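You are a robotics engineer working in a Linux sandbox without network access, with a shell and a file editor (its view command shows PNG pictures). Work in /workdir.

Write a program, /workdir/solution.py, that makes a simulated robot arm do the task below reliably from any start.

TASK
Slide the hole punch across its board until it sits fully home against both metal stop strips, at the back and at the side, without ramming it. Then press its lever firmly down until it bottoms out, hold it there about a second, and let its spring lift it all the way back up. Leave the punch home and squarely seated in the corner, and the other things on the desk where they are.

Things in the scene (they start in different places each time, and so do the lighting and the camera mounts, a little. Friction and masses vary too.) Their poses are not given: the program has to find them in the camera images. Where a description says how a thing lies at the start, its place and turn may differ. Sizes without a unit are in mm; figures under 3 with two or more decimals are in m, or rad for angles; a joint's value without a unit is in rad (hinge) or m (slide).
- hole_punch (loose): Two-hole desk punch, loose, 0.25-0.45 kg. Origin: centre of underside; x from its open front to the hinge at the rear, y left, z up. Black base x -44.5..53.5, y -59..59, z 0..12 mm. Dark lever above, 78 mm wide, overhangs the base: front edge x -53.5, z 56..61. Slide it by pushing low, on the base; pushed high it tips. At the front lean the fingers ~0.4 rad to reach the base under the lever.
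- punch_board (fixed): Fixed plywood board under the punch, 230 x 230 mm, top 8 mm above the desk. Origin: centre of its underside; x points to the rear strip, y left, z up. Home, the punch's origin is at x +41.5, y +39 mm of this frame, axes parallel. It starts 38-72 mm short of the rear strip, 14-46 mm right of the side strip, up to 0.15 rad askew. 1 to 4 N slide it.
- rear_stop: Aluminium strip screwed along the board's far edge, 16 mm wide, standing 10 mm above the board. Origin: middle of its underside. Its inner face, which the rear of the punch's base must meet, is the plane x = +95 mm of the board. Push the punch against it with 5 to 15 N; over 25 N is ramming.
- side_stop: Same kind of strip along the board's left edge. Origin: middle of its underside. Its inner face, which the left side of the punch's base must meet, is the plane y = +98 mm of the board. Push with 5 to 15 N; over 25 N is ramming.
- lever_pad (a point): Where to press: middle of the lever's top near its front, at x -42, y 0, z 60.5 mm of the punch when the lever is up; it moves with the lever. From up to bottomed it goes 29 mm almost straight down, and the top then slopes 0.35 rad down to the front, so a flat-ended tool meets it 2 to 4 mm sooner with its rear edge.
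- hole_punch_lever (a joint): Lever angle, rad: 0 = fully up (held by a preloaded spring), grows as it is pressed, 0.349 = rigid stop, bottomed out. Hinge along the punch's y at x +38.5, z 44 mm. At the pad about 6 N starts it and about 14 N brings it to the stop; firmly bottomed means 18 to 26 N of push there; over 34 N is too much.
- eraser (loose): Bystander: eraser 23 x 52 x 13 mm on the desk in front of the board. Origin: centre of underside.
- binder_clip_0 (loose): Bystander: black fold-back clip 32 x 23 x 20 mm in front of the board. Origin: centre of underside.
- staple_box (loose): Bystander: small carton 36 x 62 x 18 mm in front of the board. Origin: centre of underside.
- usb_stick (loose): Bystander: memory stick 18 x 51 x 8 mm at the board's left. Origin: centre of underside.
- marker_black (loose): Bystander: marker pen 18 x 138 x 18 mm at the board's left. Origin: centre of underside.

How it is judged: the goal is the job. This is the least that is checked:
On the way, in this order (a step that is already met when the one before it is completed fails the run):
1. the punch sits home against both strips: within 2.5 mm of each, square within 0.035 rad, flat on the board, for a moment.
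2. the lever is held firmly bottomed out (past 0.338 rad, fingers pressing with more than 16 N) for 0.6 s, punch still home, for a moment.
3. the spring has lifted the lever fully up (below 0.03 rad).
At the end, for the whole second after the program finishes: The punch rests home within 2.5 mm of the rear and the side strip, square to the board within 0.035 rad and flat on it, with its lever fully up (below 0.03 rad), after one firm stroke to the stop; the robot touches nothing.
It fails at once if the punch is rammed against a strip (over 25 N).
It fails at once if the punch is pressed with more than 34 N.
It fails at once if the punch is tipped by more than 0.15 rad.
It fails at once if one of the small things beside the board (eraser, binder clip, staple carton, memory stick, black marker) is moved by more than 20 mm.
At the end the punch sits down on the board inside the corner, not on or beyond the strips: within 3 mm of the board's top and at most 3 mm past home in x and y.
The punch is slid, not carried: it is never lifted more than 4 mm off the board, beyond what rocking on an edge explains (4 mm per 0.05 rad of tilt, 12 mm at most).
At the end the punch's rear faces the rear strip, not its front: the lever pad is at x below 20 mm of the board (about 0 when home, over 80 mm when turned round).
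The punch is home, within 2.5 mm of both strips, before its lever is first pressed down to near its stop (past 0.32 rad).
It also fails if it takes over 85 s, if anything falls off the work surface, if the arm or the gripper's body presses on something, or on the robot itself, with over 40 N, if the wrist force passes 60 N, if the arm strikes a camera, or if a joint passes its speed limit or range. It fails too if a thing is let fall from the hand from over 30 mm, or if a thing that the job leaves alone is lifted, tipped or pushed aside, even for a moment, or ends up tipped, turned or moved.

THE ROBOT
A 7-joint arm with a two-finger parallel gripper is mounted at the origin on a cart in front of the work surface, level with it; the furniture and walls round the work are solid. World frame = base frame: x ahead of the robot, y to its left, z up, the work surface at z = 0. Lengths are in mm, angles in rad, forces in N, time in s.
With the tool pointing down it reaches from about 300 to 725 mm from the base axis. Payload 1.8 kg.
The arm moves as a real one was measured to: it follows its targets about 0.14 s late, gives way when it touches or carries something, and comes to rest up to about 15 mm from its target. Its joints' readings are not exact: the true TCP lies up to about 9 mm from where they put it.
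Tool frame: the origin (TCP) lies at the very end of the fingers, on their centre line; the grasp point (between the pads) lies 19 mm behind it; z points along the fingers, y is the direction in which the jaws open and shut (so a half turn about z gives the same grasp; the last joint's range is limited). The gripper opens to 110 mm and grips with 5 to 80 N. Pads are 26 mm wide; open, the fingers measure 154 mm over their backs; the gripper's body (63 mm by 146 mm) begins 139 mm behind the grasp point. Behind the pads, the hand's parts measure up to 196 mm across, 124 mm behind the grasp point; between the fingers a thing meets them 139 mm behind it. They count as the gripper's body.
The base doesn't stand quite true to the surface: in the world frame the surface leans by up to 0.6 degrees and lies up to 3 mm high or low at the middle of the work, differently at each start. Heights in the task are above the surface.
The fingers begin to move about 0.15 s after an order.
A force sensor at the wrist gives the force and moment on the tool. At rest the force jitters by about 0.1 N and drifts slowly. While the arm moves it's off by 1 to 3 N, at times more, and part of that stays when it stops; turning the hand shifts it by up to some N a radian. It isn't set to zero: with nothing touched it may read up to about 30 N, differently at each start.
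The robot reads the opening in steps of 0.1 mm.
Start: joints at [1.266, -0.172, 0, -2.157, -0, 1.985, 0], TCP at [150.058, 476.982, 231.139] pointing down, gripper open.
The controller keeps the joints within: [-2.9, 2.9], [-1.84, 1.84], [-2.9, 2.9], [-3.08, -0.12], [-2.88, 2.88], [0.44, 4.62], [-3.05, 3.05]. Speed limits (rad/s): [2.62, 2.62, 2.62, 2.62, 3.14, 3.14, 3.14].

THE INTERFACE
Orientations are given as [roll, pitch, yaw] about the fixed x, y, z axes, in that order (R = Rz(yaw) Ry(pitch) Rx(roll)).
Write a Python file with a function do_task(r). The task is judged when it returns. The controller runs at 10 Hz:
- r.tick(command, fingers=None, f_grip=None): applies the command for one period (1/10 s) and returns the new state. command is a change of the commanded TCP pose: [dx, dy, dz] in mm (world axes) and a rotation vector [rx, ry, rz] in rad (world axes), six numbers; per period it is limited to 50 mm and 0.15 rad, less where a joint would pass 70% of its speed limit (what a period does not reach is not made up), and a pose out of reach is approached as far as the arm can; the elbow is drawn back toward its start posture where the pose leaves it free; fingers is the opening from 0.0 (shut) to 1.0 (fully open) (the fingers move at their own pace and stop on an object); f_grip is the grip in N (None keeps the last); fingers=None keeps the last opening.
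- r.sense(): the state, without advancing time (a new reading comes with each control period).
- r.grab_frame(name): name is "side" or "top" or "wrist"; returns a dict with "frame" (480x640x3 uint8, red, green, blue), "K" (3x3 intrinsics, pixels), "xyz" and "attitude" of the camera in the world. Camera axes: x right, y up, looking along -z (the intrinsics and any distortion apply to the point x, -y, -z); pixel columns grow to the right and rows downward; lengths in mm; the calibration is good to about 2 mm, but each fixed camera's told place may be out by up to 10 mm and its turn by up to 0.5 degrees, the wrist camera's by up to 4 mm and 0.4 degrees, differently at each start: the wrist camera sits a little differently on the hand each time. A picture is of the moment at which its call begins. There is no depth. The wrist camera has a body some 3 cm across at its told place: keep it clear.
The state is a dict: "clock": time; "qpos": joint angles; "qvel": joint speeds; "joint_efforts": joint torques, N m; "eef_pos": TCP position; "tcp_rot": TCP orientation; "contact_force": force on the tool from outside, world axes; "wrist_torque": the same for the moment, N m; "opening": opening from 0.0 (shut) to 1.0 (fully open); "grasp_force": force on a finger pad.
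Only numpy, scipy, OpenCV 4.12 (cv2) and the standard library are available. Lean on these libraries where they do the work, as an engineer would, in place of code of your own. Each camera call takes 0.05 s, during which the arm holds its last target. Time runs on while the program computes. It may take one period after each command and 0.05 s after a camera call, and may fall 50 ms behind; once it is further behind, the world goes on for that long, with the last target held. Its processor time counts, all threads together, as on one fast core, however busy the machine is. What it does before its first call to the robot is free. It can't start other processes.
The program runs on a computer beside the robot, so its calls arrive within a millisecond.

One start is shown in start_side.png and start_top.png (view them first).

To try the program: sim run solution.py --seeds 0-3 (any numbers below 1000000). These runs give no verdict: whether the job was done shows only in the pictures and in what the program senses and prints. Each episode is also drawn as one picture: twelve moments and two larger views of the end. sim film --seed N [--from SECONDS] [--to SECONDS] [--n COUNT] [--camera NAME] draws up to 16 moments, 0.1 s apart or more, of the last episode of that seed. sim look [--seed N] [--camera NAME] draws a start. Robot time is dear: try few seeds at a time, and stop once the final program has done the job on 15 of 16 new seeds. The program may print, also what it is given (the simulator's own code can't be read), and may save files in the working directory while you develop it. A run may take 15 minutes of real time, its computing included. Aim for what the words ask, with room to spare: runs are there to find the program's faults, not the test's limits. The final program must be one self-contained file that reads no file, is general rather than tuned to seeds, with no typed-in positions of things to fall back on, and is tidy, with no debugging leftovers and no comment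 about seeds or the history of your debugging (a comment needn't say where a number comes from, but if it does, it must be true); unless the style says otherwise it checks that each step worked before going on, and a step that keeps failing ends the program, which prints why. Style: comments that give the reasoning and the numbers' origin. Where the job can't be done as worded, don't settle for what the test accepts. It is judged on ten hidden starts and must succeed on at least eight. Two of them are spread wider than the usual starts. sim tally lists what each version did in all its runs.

```bash
cd /workdir; ls -la; sim --help; nproc; python3 -c "import scipy,cv2,numpy;print(scipy.__version__,numpy.__version__)"
```

View /workdir/start_side.png

View /workdir/start_top.png

```text
total 808
drwxr-xr-x  3 agent agent   4096 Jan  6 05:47 .
drwxr-xr-x 23 root  root    4096 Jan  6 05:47 ..
drwxr-xr-x  2 agent agent   4096 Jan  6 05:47 pics
-rw-r--r--  1 agent agent 452483 Jan  1  1970 start_side.png
-rw-r--r--  1 agent agent 358169 Jan  1  1970 start_top.png
usage: sim [-h] {run,look,film,tally} ...

positional arguments:
  {run,look,film,tally}

options:
  -h, --help            show this help message and exit
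4
1.16.1 2.3.5
```

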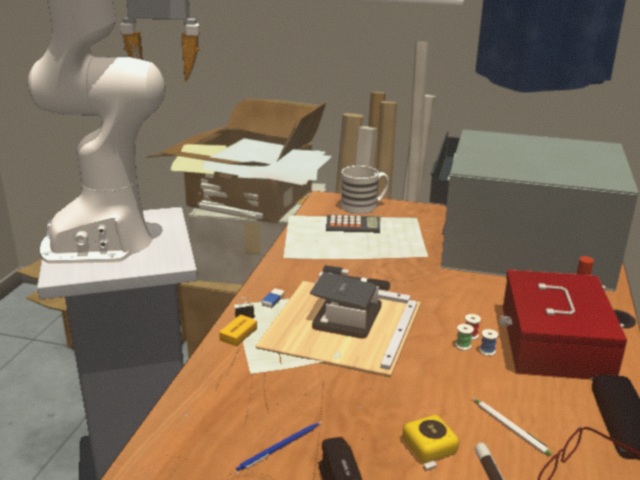

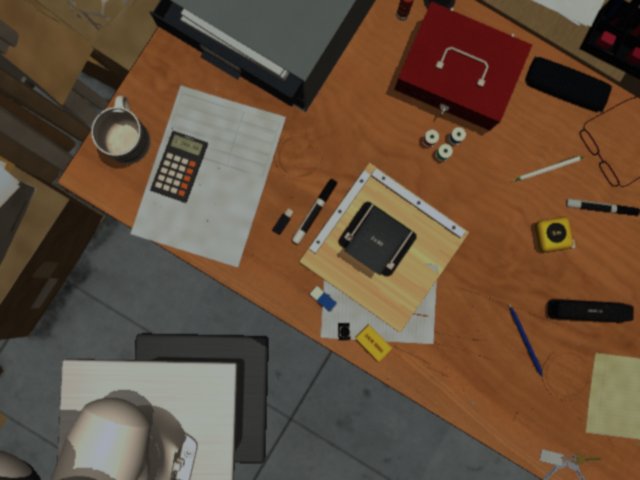

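```bash
cd /workdir; for c in run look film tally; do sim $c --help; done; ls pics; for s in 1 2 3 4; do sim look --seed $s; done; ls pics
```

```text
usage: sim run [-h] [--seeds SEEDS] [--film] program

positional arguments:
  program

options:
  -h, --help     show this help message and exit
  --seeds SEEDS
  --film
usage: sim look [-h] [--seed SEED] [--camera CAMERA]

options:
  -h, --help       show this help message and exit
  --seed SEED
  --camera CAMERA
usage: sim film [-h] [--seed SEED] [--from START] [--to STOP] [--n N]
                [--camera CAMERA]

options:
  -h, --help       show this help message and exit
  --seed SEED
  --from START
  --to STOP
  --n N
  --camera CAMERA
usage: sim tally [-h] [program]

positional arguments:
  program

options:
  -h, --help  show this help message and exit
picture: /workdir/pics/look_1.png
picture: /workdir/pics/look_2.png
picture: /workdir/pics/look_3.png
picture: /workdir/pics/look_4.png
look_1.png
look_2.png
look_3.png
look_4.png
```

View /workdir/pics/look_1.png

View /workdir/pics/look_2.png

View /workdir/pics/look_3.png

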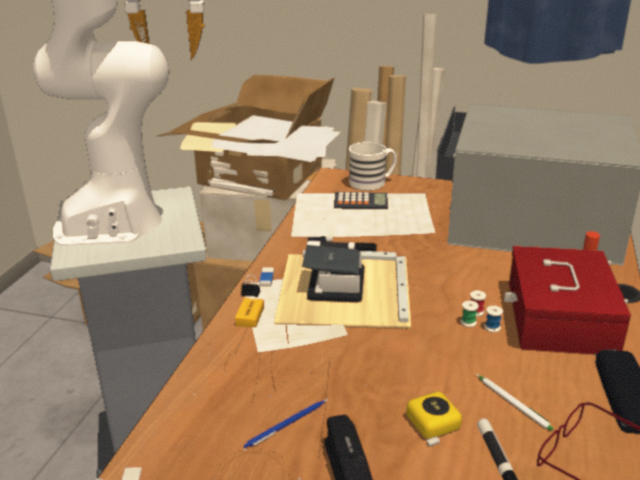

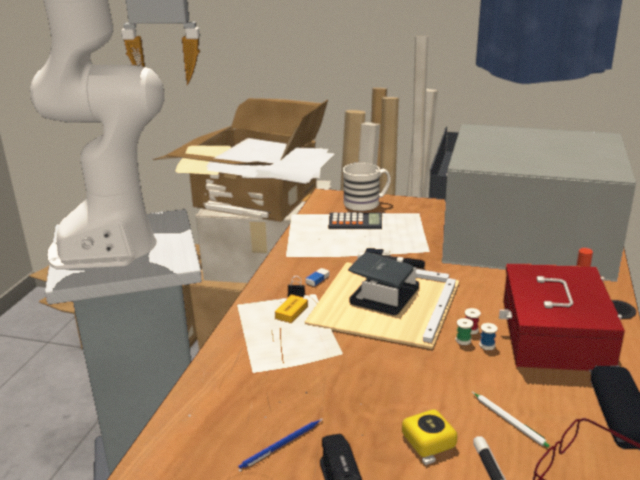

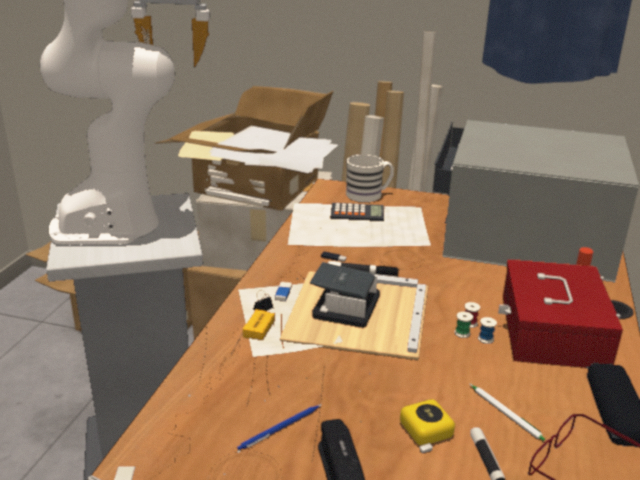

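```bash
cd /workdir; mkdir -p dev; cat > dev/p0.py <<'E'
import numpy as np, cv2, pickle, time
def do_task(r):
    s=r.sense(); print(s)
    d={}
    for n in ("top","side","wrist"):
        f=r.grab_frame(n); d[n]=f
        print(n,{k:v for k,v in f.items() if k!='frame'})
    d['s']=s
    pickle.dump(d,open('/workdir/dev/p0_%d.pkl'%(time.time()*1000%1e8),'wb'))
    cv2.imwrite('/workdir/dev/w0.png',d['wrist']['frame'][...,::-1])
E
sim run dev/p0.py --seeds 0; ls dev pics; for s in 1 2 3 4 5 6 7 8 9; do sim look --seed $s --camera top; done
```

```text
seed 0: ran (1.45 s)
  peaks (forces smoothed over 0.04 s; joint_speed as a share of its limit): {'wrist_N': 0.04, 'joint_speed': 0.0}
  printed:
    {'clock': 0.0, 'qpos': array([ 1.26599562e+00, -1.71042027e-01, -1.30198398e-03, -2.15620761e+00,
           -2.28493153e-07,  1.98517380e+00,  8.59397466e-06]), 'qvel': array([-3.71882166e-03, -1.51718237e-03, -3.32419158e-03, -2.23655860e-05,
            1.55337700e-03,  6.10097518e-03,  2.85821447e-04]), 'joint_efforts': array([ 9.77384165e-02, -2.72620178e+01,  2.32180582e-02,  2.50425490e+01,
            7.25281876e-01,  2.61075522e+00, -4.06847061e-02]), 'eef_pos': array([150.7113618 , 476.9872227 , 231.04663411]), 'tcp_rot': array([-3.14137125e+00, -8.07431245e-06,  1.26470413e+00]), 'contact_force': array([ 2.40748389,  4.57538373, -7.66046312]), 'wrist_torque': array([ 0.11687108, -0.14580104, -0.05171471]), 'grasp_force': 0.0, 'opening': 1.0004343891402716}
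    top {'K': array([[745.78029553,   0.        , 329.31023328],
           [  0.        , 745.78029553, 240.17220074],
           [  0.        ,   0.        ,   1.        ]]), 'xyz': array([ 272.39285507, -294.77154392, 1385.17178002]), 'attitude': array([ 0.08272342,  0.00419819, -1.57096443])}
    side {'K': array([[710.52863298,   0.        , 325.97776196],
           [  0.        , 710.52863298, 247.14556193],
           [  0.        ,   0.        ,   1.        ]]), 'xyz': array([   59.87690583, -1441.30713447,   668.59561281]), 'attitude': array([ 1.09857217,  0.02589728, -0.27356371])}
    wrist {'K': array([[488.97656965,   0.        , 311.32540185],
           [  0.        , 488.97656965, 238.18597493],
           [  0.        ,   0.        ,   1.        ]]), 'xyz': array([159.76694134, 560.44132508, 453.46588305]), 'attitude': array([-2.49843591e-01, -5.20051656e-05, -3.05747820e-01])}
1 run
dev:
p0.py
p0_14520985.pkl
w0.png

pics:
look_1.png
look_2.png
look_3.png
look_4.png
picture: /workdir/pics/look_5.png
picture: /workdir/pics/look_6.png
picture: /workdir/pics/look_7.png
picture: /workdir/pics/look_8.png
picture: /workdir/pics/look_9.png
picture: /workdir/pics/look_10.png
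picture: /workdir/pics/look_11.png
picture: /workdir/pics/look_12.png
picture: /workdir/pics/look_13.png
```

```bash
cd /workdir; python3 -c "
import cv2,numpy as np
im=[cv2.imread('pics/look_%d.png'%i) for i in range(5,14)]
print(im[0].shape)
im=[i[110:390,220:560] for i in im]
m=np.vstack([np.hstack(im[i*3:i*3+3]) for i in range(3)])
cv2.imwrite('dev/m.png',cv2.resize(m,None,fx=1.5,fy=1.5,interpolation=cv2.INTER_CUBIC))"
```

View /workdir/dev/m.png

View /workdir/dev/w0.png

```text
(480, 640, 3)
```

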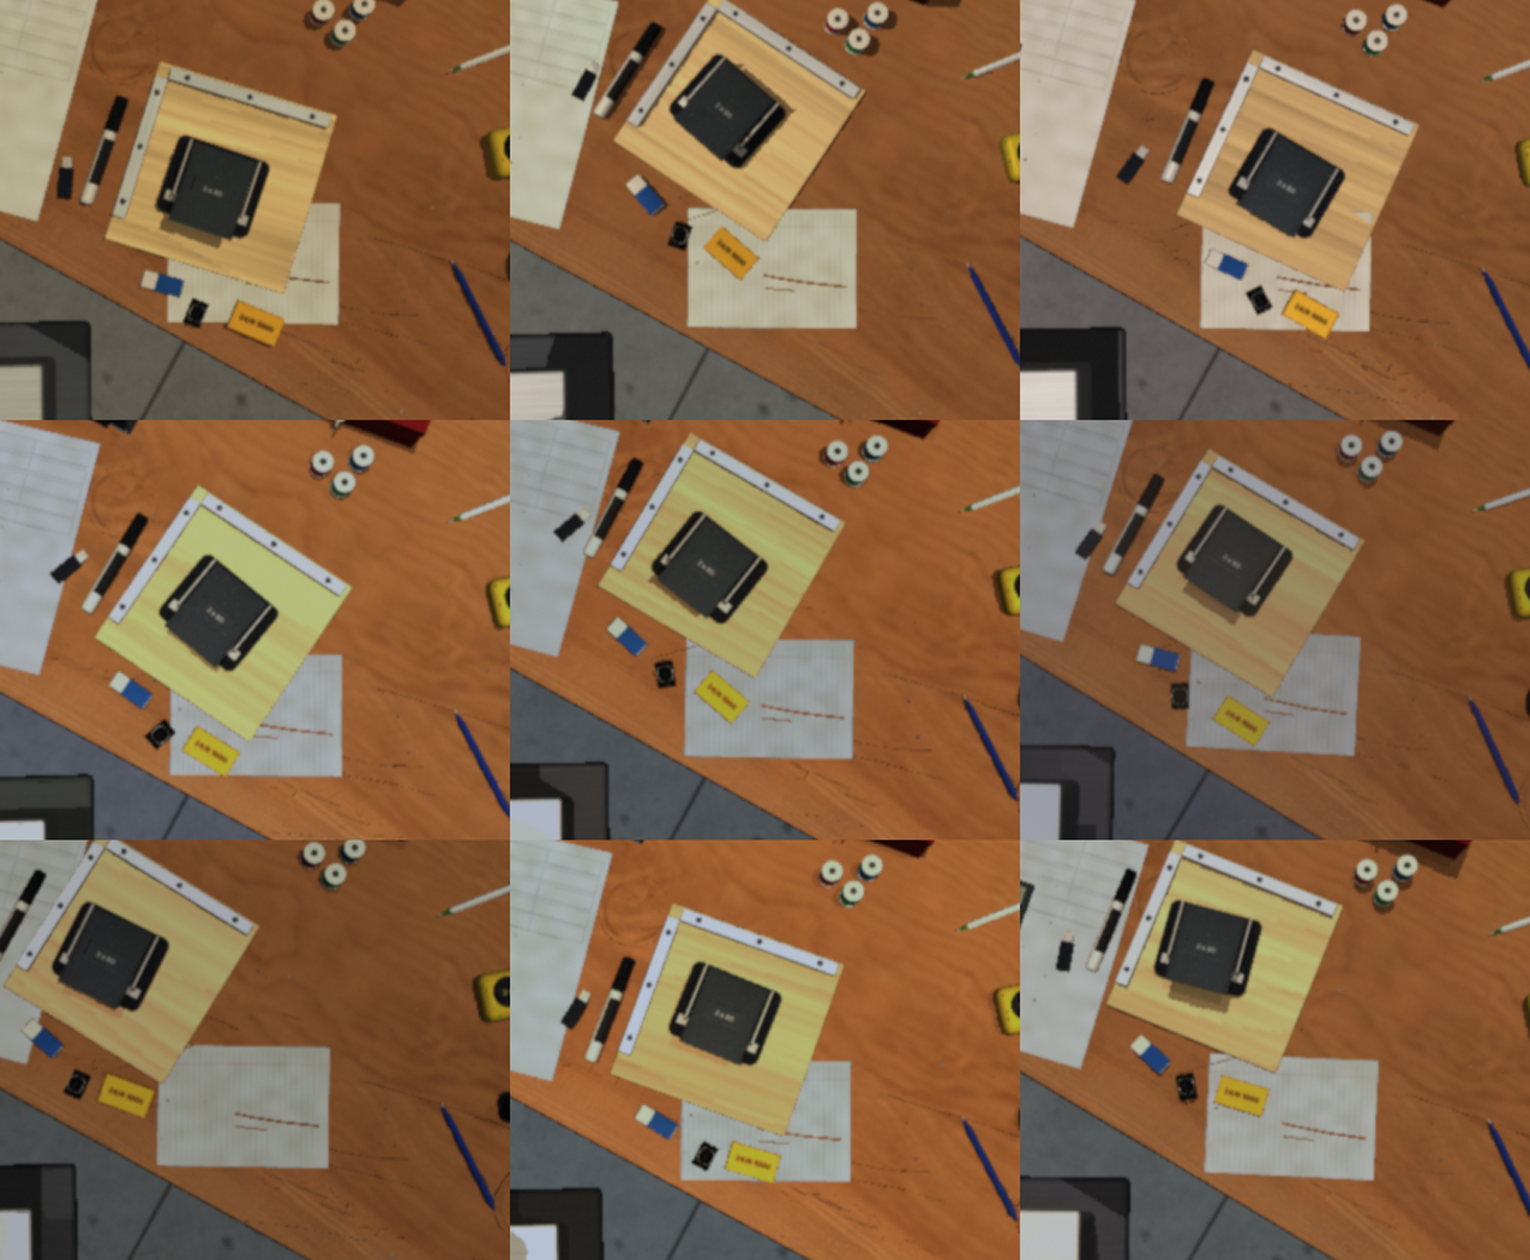

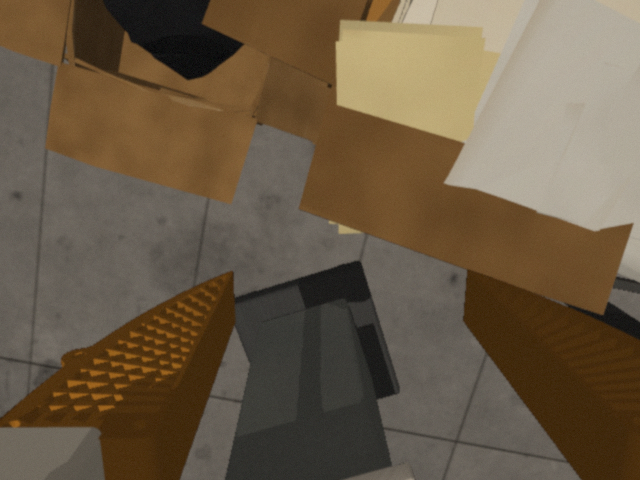

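```bash
cd /workdir; cat > dev/p1.py <<'E'
import numpy as np, cv2, pickle
from scipy.spatial.transform import Rotation as Ro
def tool(yaw,lean=0): return Ro.from_euler('z',yaw)*Ro.from_euler('y',-lean)*Ro.from_euler('x',np.pi)
def back(f,uv,z):
    K=f['K'];d=Ro.from_euler('xyz',f['attitude']).apply([(uv[0]-K[0,2])/K[0,0],-(uv[1]-K[1,2])/K[1,1],-1])
    return f['xyz']+d*(z-f['xyz'][2])/d[2]
def do_task(r):
    s=r.sense(); log=[]; fr={}
    P=s['eef_pos'].copy(); R=Ro.from_euler('xyz',s['tcp_rot'])
    def step(p,q,fing=None,tag=''):
        nonlocal P,R,s
        s=r.tick(np.r_[p-P,(q*R.inv()).as_rotvec()],fing); P=np.array(p,float);R=q
        log.append(dict(s,P=P,R=R.as_quat(),tag=tag))
    def move(p,q,T,fing=None,hold=8,tag='move'):
        p0,q0=P.copy(),R; rv=(q*q0.inv()).as_rotvec(); n=int(T*10)
        for i in range(1,n+1):
            u=(1-np.cos(np.pi*i/n))/2
            step(p0+u*(p-p0),Ro.from_rotvec(u*rv)*q0,fing,tag)
        for i in range(hold): step(P,R,tag='hold')
        print(tag,round(s['clock'],1),(s['eef_pos']-P).round(1),(Ro.from_euler('xyz',s['tcp_rot'])*R.inv()).as_rotvec().round(3),s['contact_force'].round(1),s['qpos'].round(2))
    def snap(k):
        fr[k]={n:r.grab_frame(n) for n in('wrist','top','side')}; fr[k]['s']=s
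    snap('start'); f=fr['start']['top']
    c=[back(f,uv,8) for uv in((371,163),(468,233),(401,331),(301,260))]
    B=np.mean(c,0); ex=c[0]+c[1]-c[2]-c[3]; yaw=np.arctan2(ex[1],ex[0]); print(B,yaw)
    W=lambda x,y,z: np.r_[B[:2],0]+Ro.from_euler('z',yaw).apply([x,y,z])
    g=W(-40,0,170); a0=np.arctan2(P[1],P[0]);a1=np.arctan2(g[1],g[0]);r0=np.hypot(*P[:2]);r1=np.hypot(*g[:2])
    for i in range(1,46):
        u=(1-np.cos(np.pi*i/45))/2; a=a0+u*(a1-a0); rr=r0+u*(r1-r0)-50*np.sin(np.pi*u)
        step(np.array([rr*np.cos(a),rr*np.sin(a),231+50*np.sin(np.pi*u)]),tool(1.265+u*(yaw-1.265)),tag='swing')
    move(g,tool(yaw),1);snap('a')
    move(W(-60,0,110),tool(yaw,0.25),1.5);snap('b')
    move(W(-60,0,110),tool(yaw,0.45),1.,0.0);snap('c')
    move(W(0,-60,110),tool(yaw+np.pi/2,0.25),2.5,0.5);snap('d')
    move(W(0,-90,35),tool(yaw+np.pi/2,0.25),1.5);snap('e')
    f0=s['contact_force']
    for i in range(60):
        step(P+[0,0,-1],R,tag='touch'); print((s['eef_pos']-P).round(1),s['eef_pos'][2].round(2),(s['contact_force']-f0).round(1))
        if s['contact_force'][2]-f0[2]>12:break
    for i in range(8):
        step(P,R,tag='touch'); print('h',(s['eef_pos']-P).round(1),s['eef_pos'][2].round(2),(s['contact_force']-f0).round(1))
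    snap('f')
    for i in range(25):
        step(P+[0,0,1],R,tag='touch'); print('u',(s['eef_pos']-P).round(1),s['eef_pos'][2].round(2),(s['contact_force']-f0).round(1))
    move(W(0,-90,110),R,1)
    pickle.dump((log,fr),open('/workdir/dev/p1.pkl','wb'))
    cv2.imwrite('/workdir/dev/m.png',np.vstack([np.hstack([fr[k]['wrist']['frame'] for k in ks]) for ks in('abc','def')])[...,::-1])
E
sim run dev/p1.py --seeds 0
```

View /workdir/dev/m.png

```text
seed 0: ran (28.55 s)
  peaks (forces smoothed over 0.04 s; joint_speed as a share of its limit): {'wrist_N': 12.66, 'joint_speed': 0.38}
  printed:
    [ 375.05555496 -392.507827      8.        ] -0.6154908748592356
    move 6.5 [-2.2  1.2  1.7] [-0.007  0.015 -0.005] [ 3.1  3.1 -7.8] [-0.51 -0.12 -0.3  -2.25 -0.06  2.13 -0.15]
    move 8.9 [ 2.3 -1.2 -6.2] [ 0.008  0.019 -0.004] [ 3.   2.9 -7.6] [-0.68 -0.23 -0.18 -2.65  0.02  2.65 -0.25]
    move 10.8 [-2.1 -3.8 -7.3] [ 0.008  0.023 -0.007] [ 3.1  3.  -7.3] [-0.66 -0.32 -0.21 -2.86  0.18  2.96 -0.43]
    move 14.3 [ 3.   5.3 -3. ] [-0.001 -0.008 -0.006] [ 2.7  4.8 -7.2] [-0.73  0.21 -0.31 -2.03  0.35  2.1  -2.19]
    move 16.8 [ 1.1  8.4 -0. ] [ 0.007 -0.002 -0.006] [ 2.4  4.8 -7.3] [-0.98  0.34 -0.09 -2.03  0.33  2.23 -2.24]
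    [1.1 8.3 0.9] 34.92 [ 0.2 -0.4  0. ]
    [1.2 8.2 1.9] 34.91 [ 0.5 -0.1  0.2]
    [1.4 8.1 2.7] 34.73 [ 0.4 -0.5  0.1]
    [1.5 8.  3.1] 34.14 [-0.1 -0.3 -0. ]
    [1.5 7.8 3.2] 33.19 [-0.1 -0.4  0. ]
    [1.5 7.7 3.1] 32.06 [ 0.1 -0.4 -0. ]
    [1.4 7.6 2.9] 30.89 [ 0.1 -0.3 -0.6]
    [1.5 7.5 2.8] 29.81 [-0.2 -0.3 -0.1]
    [1.5 7.5 2.8] 28.8 [ 0.3 -0.1  0.3]
    [1.5 7.4 2.9] 27.85 [ 0.3  0.1 -0.1]
    [1.6 7.3 2.9] 26.91 [0.1 0.1 0.1]
    [1.6 7.2 3. ] 25.96 [ 0.2 -0.4 -0. ]
    [1.6 7.1 3. ] 25.0 [ 0.1 -0.6 -0.3]
    [1.6 7.  3. ] 24.02 [ 0.8 -0.4  0.2]
    [1.6 6.9 3. ] 23.03 [ 0.4 -0.3  0.1]
    [1.7 6.9 3. ] 22.04 [ 0.1 -0.6  0. ]
    [1.7 6.8 3.1] 21.06 [-0.2 -0.   0.3]
    [1.7 6.7 3.1] 20.08 [ 0.5 -0.4 -0. ]
    [1.7 6.6 3.1] 19.1 [ 0.2  0.1 -0.1]
    [1.7 6.6 3.1] 18.11 [ 0.4 -0.3 -0.1]
    [1.8 6.5 3.1] 17.13 [ 0.1 -0.9 -0. ]
    [1.8 6.5 3.1] 16.15 [ 0.4 -0.4  0.1]
    [1.8 6.4 3.2] 15.16 [ 0.1 -0.4  0.3]
    [1.8 6.3 3.2] 14.18 [-0.2 -0.2  0.1]
    [1.8 6.3 3.2] 13.19 [ 0.1 -0.6 -0.4]
    [1.8 6.2 3.2] 12.21 [ 0.2 -0.2  0.1]
    [1.8 6.2 3.2] 11.22 [ 0.6 -0.  -0.1]
    [1.9 6.1 3.2] 10.23 [ 0.4 -0.3 -0.3]
    [1.9 6.1 3.2] 9.24 [0.1 0.1 0.2]
    [1.9 6.  3.5] 8.51 [-0.4 -0.2  1.2]
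    [2.  6.  4.4] 8.45 [0.1 0.  1.7]
    [2.  6.  5.4] 8.42 [-0.1 -0.1  1.8]
    [2.  6.  6.2] 8.2 [-0.  -0.1  2.6]
    [2.  6.  7.1] 8.06 [-0.3  0.2  3.2]
    [2.  5.9 8. ] 7.99 [-0.5  0.2  3.4]
    [2.  5.9 8.9] 7.86 [-0.3  0.3  3.9]
    [2.  5.9 9.8] 7.77 [-0.2  0.3  4.5]
    [ 2.   5.9 10.7] 7.67 [-0.4  0.6  4.8]
    [ 2.   5.9 11.6] 7.58 [-0.6  0.5  5.5]
    [ 2.   5.9 12.5] 7.5 [-0.7  0.7  6. ]
    [ 2.   5.9 13.4] 7.42 [-1.1  0.7  6.7]
    [ 2.   5.9 14.3] 7.34 [-1.   1.   7.4]
    [ 2.   5.9 15.3] 7.27 [-1.1  1.1  7.9]
    [ 2.   5.9 16.2] 7.2 [-1.2  1.4  8.3]
    [ 2.   5.9 17.1] 7.12 [-1.2  1.4  8.9]
    [ 2.   5.9 18.1] 7.07 [-1.5  1.4  9.3]
    [ 2.   5.9 19. ] 7.0 [-1.3  1.3 10. ]
    [ 2.   5.9 19.9] 6.94 [-1.7  1.4 10.4]
    [ 2.   5.9 20.9] 6.88 [-1.6  1.6 11.1]
    [ 2.   5.9 21.8] 6.82 [-1.8  1.8 11.6]
    [ 2.   5.9 22.8] 6.77 [-2.   1.9 12.4]
    h [ 2.   5.9 22.7] 6.74 [-2.   1.9 12.6]
    h [ 2.   5.9 22.7] 6.75 [-1.9  1.9 12.4]
    h [ 2.   5.9 22.7] 6.74 [-2.   2.  12.3]
    h [ 2.   5.9 22.7] 6.74 [-2.   1.9 12.4]
    h [ 2.   5.9 22.7] 6.75 [-1.8  1.9 12.3]
    h [ 2.   5.9 22.7] 6.74 [-2.   2.  12.4]
    h [ 2.   5.9 22.7] 6.74 [-2.   2.  12.2]
    h [ 2.   5.9 22.7] 6.74 [-1.9  2.  12.2]
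    u [ 2.   5.9 21.7] 6.75 [-2.   1.9 12.5]
    u [ 1.9  5.9 20.7] 6.75 [-1.8  1.9 12.2]
    u [ 1.9  5.9 19.8] 6.75 [-1.8  1.8 12.2]
    u [ 1.9  5.9 18.8] 6.77 [-1.7  1.8 12.1]
    u [ 1.9  5.9 17.8] 6.78 [-1.9  1.7 12. ]
    u [ 1.9  5.9 16.8] 6.78 [-1.7  1.7 12.1]
    u [ 1.9  5.9 15.8] 6.78 [-1.8  1.3 11.8]
    u [ 1.9  5.9 14.8] 6.79 [-2.   1.7 11.7]
    u [ 1.9  5.9 13.8] 6.8 [-1.6  1.6 11.7]
    u [ 1.9  5.9 12.8] 6.82 [-1.5  1.6 11.4]
    u [ 1.9  5.9 11.9] 6.85 [-1.7  1.8 11.1]
    u [ 1.9  5.8 10.9] 6.87 [-1.7  1.8 11.2]
    u [2.  5.8 9.9] 6.9 [-1.6  1.9 10.9]
    u [2.  5.8 8.9] 6.93 [-1.7  2.  10.5]
    u [2.  5.8 8. ] 6.99 [-1.7  1.8 10. ]
    u [2.  5.8 7. ] 7.04 [-1.5  1.9  9.5]
    u [2.  5.7 6.1] 7.1 [-1.9  2.   9.2]
    u [2.  5.7 5.2] 7.16 [-1.8  1.9  8.6]
    u [2.  5.7 4.2] 7.23 [-1.7  1.9  8. ]
    u [2.  5.7 3.3] 7.29 [-1.4  1.8  7.5]
    u [2.  5.7 2.4] 7.37 [-1.3  1.8  7. ]
    u [2.  5.6 1.4] 7.43 [-1.4  1.6  6.4]
    u [2.1 5.6 0.5] 7.51 [-1.2  1.4  6. ]
    u [ 2.1  5.6 -0.4] 7.6 [-1.5  1.5  5.5]
    u [ 2.1  5.5 -1.3] 7.68 [-1.   1.5  5. ]
    move 27.2 [ 6.6  2.  -3.7] [-0.003 -0.017  0.012] [ 2.8  4.2 -7.7] [-1.14  0.25  0.07 -1.97  0.25  2.09 -2.18]
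seed 0 drawn, picture: /workdir/pics/film_2_0.png
1 run
```

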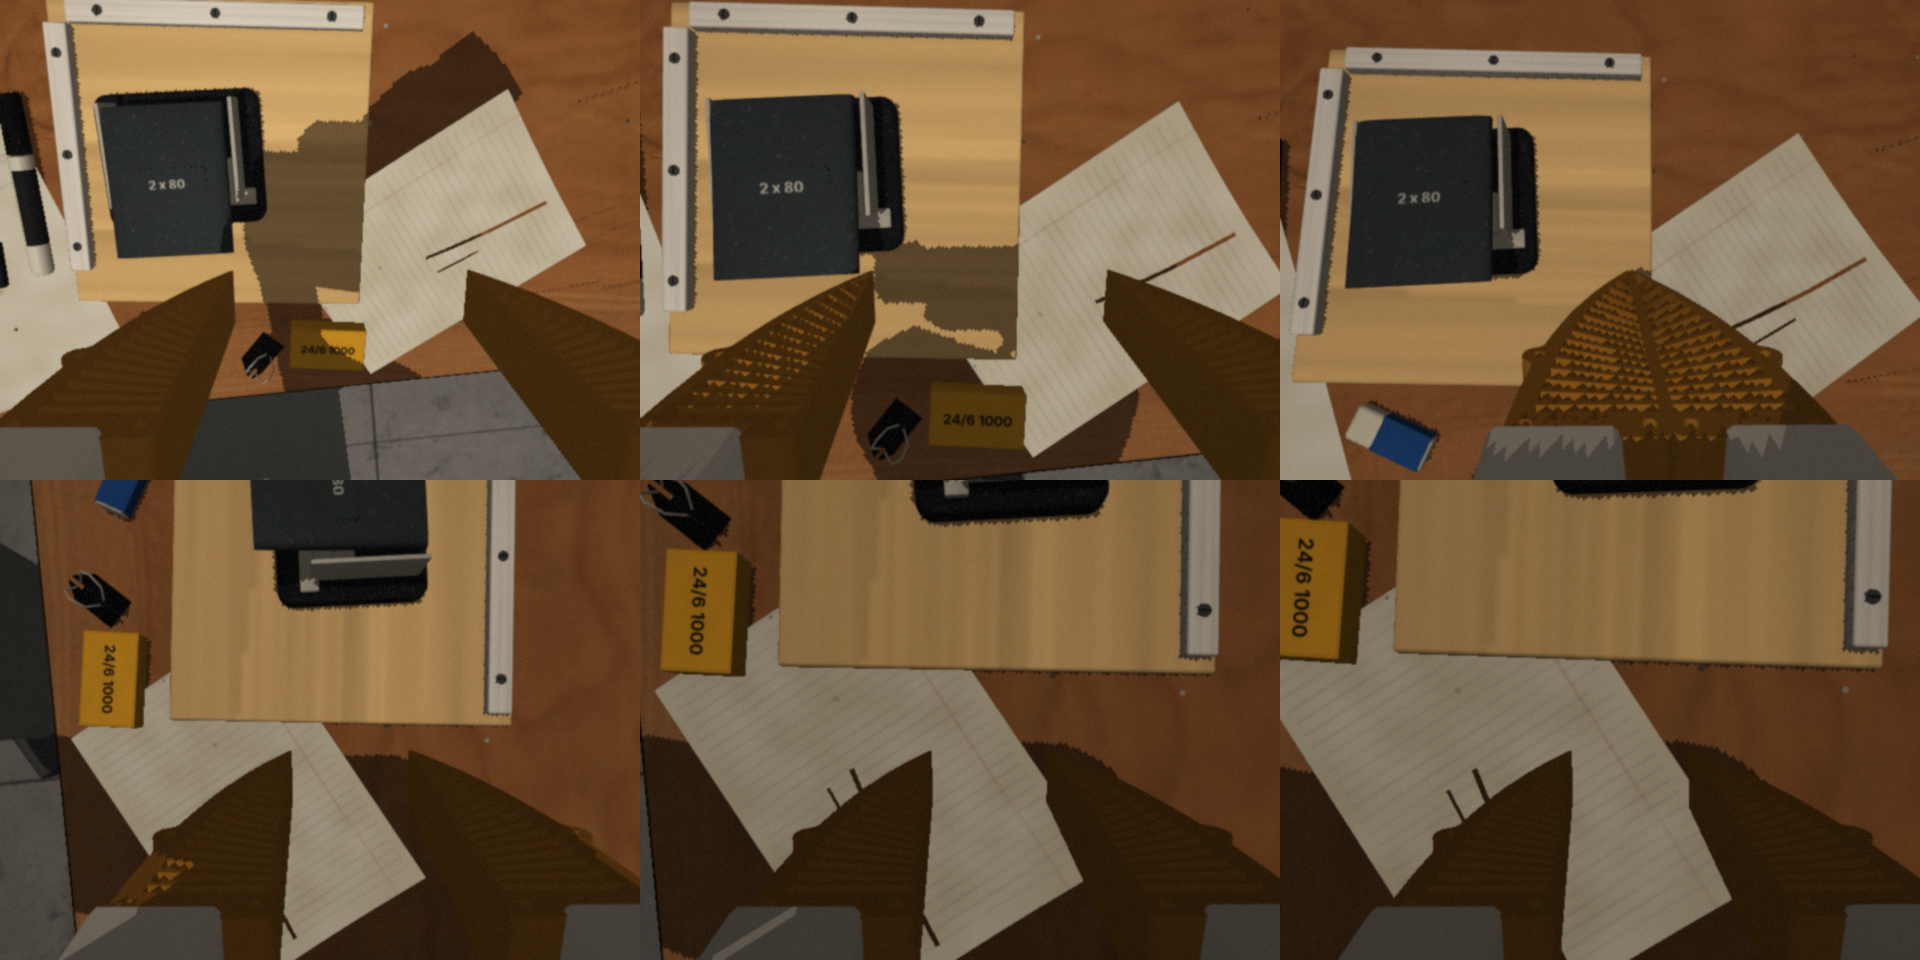

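```bash
cd /workdir; cat > dev/a1.py <<'E'
import numpy as np,pickle,cv2
from scipy.spatial.transform import Rotation as Ro
np.set_printoptions(suppress=True,precision=3,linewidth=150)
log,fr=pickle.load(open('dev/p1.pkl','rb'))
for k,v in fr.items():
    s=v['s'];f=v['wrist'];R=Ro.from_euler('xyz',s['tcp_rot'])
    print(k,R.inv().apply(f['xyz']-s['eef_pos']),(R.inv()*Ro.from_euler('xyz',f['attitude'])).as_euler('xyz'),s['opening'])
def onplane(k,uv,ax,val):
    s=fr[k]['s'];f=fr[k]['wrist'];R=Ro.from_euler('xyz',s['tcp_rot']);K=f['K']
    o=R.inv().apply(f['xyz']-s['eef_pos']);d=(R.inv()*Ro.from_euler('xyz',f['attitude'])).apply([(uv[0]-K[0,2])/K[0,0],-(uv[1]-K[1,2])/K[1,1],-1])
    return o+d*(val-o[ax])/d[ax]
for uv in((233,272),(234,320),(180,478),(468,270),(464,318),(580,478)): print(uv,onplane('a',uv,2,0),onplane('a',uv,1,-55 if uv[0]<300 else 55))
for uv in((355,270),(345,273),(320,290),(290,316),(265,348),(245,400),(365,273),(400,292),(440,318),(478,348)): print(uv,onplane('c',uv,0,13))
def fk(q):
    a=[0,0,0,82.5,-82.5,0,88];d=[333,0,316,0,384,0,0];al=[0,-1,1,1,-1,1,1];T=np.eye(4)
    for i in range(7):
        A=np.eye(4);A[:3,:3]=Ro.from_euler('x',al[i]*np.pi/2).as_matrix();A[0,3]=a[i]
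        B=np.eye(4);B[:3,:3]=Ro.from_euler('z',q[i]).as_matrix();B[2,3]=d[i];T=T@A@B
    return T
for k,v in fr.items():
    T=fk(v['s']['qpos']);print(T[:3,:3].T@(v['s']['eef_pos']-T[:3,3]))
cv2.imwrite('dev/m.png',np.vstack([np.hstack([fr['start']['top']['frame'],fr['a']['top']['frame']]),np.hstack([cv2.resize(fr[k]['side']['frame'][120:360,160:480],None,fx=2,fy=2,interpolation=cv2.INTER_CUBIC) for k in 'cf'])])[...,::-1])
cv2.imwrite('dev/m2.png',np.hstack([cv2.resize((255*(fr[k]['wrist']['frame'][y:y+260,x:x+260]/255.)**.5).astype('uint8'),None,fx=3,fy=3,interpolation=cv2.INTER_CUBIC) for k,x,y in (('a',40,40),('d',210,0))])[...,::-1])
E
python3 dev/a1.py
```

View /workdir/dev/m.png

View /workdir/dev/m2.png

```text
start [  82.306  -16.562 -222.415] [2.892 0.    1.57 ] 1.0004343891402716
a [  82.302  -16.563 -222.409] [2.892 0.    1.57 ] 1.0004343891402716
b [  82.308  -16.566 -222.422] [2.892 0.    1.57 ] 1.0004343891402716
c [  82.308  -16.564 -222.416] [2.892 0.    1.57 ] 0.004199095022624434
d [  82.305  -16.563 -222.414] [2.892 0.    1.57 ] 0.4996923076923077
e [  82.308  -16.563 -222.415] [2.892 0.    1.57 ] 0.4996923076923077
f [  82.305  -16.565 -222.415] [2.892 0.    1.57 ] 0.4996923076923077
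(233, 272) [  8.857 -53.905  -0.   ] [  6.702 -55.      6.525]
(234, 320) [-15.87  -54.385   0.   ] [-17.466 -55.      3.615]
(180, 478) [-107.27  -86.9     0.  ] [ -21.294  -55.    -100.869]
(468, 270) [ 9.888 58.317  0.   ] [13.096 55.    -9.853]
(464, 318) [-14.789  58.321   0.   ] [-10.483  55.     -9.865]
(580, 478) [-107.247  127.753    0.   ] [ -11.691   55.    -112.122]
(355, 270) [13.     3.47  -9.575]
(345, 273) [ 13.     -1.389 -13.912]
(320, 290) [ 13.    -12.975 -35.694]
(290, 316) [ 13.    -24.025 -61.933]
(265, 348) [ 13.    -30.627 -86.238]
(245, 400) [  13.     -33.063 -114.155]
(365, 273) [ 13.      7.577 -13.905]
(400, 292) [ 13.     19.032 -37.963]
(440, 318) [ 13.     28.5   -63.648]
(478, 348) [ 13.     34.33  -86.213]
[  0.   -0.  348.3]
[  0.   -0.  348.3]
[  0.   -0.  348.3]
[  0.   -0.  348.3]
[  0.    0.  348.3]
[  0.    0.  348.3]
[  0.    0.  348.3]
```

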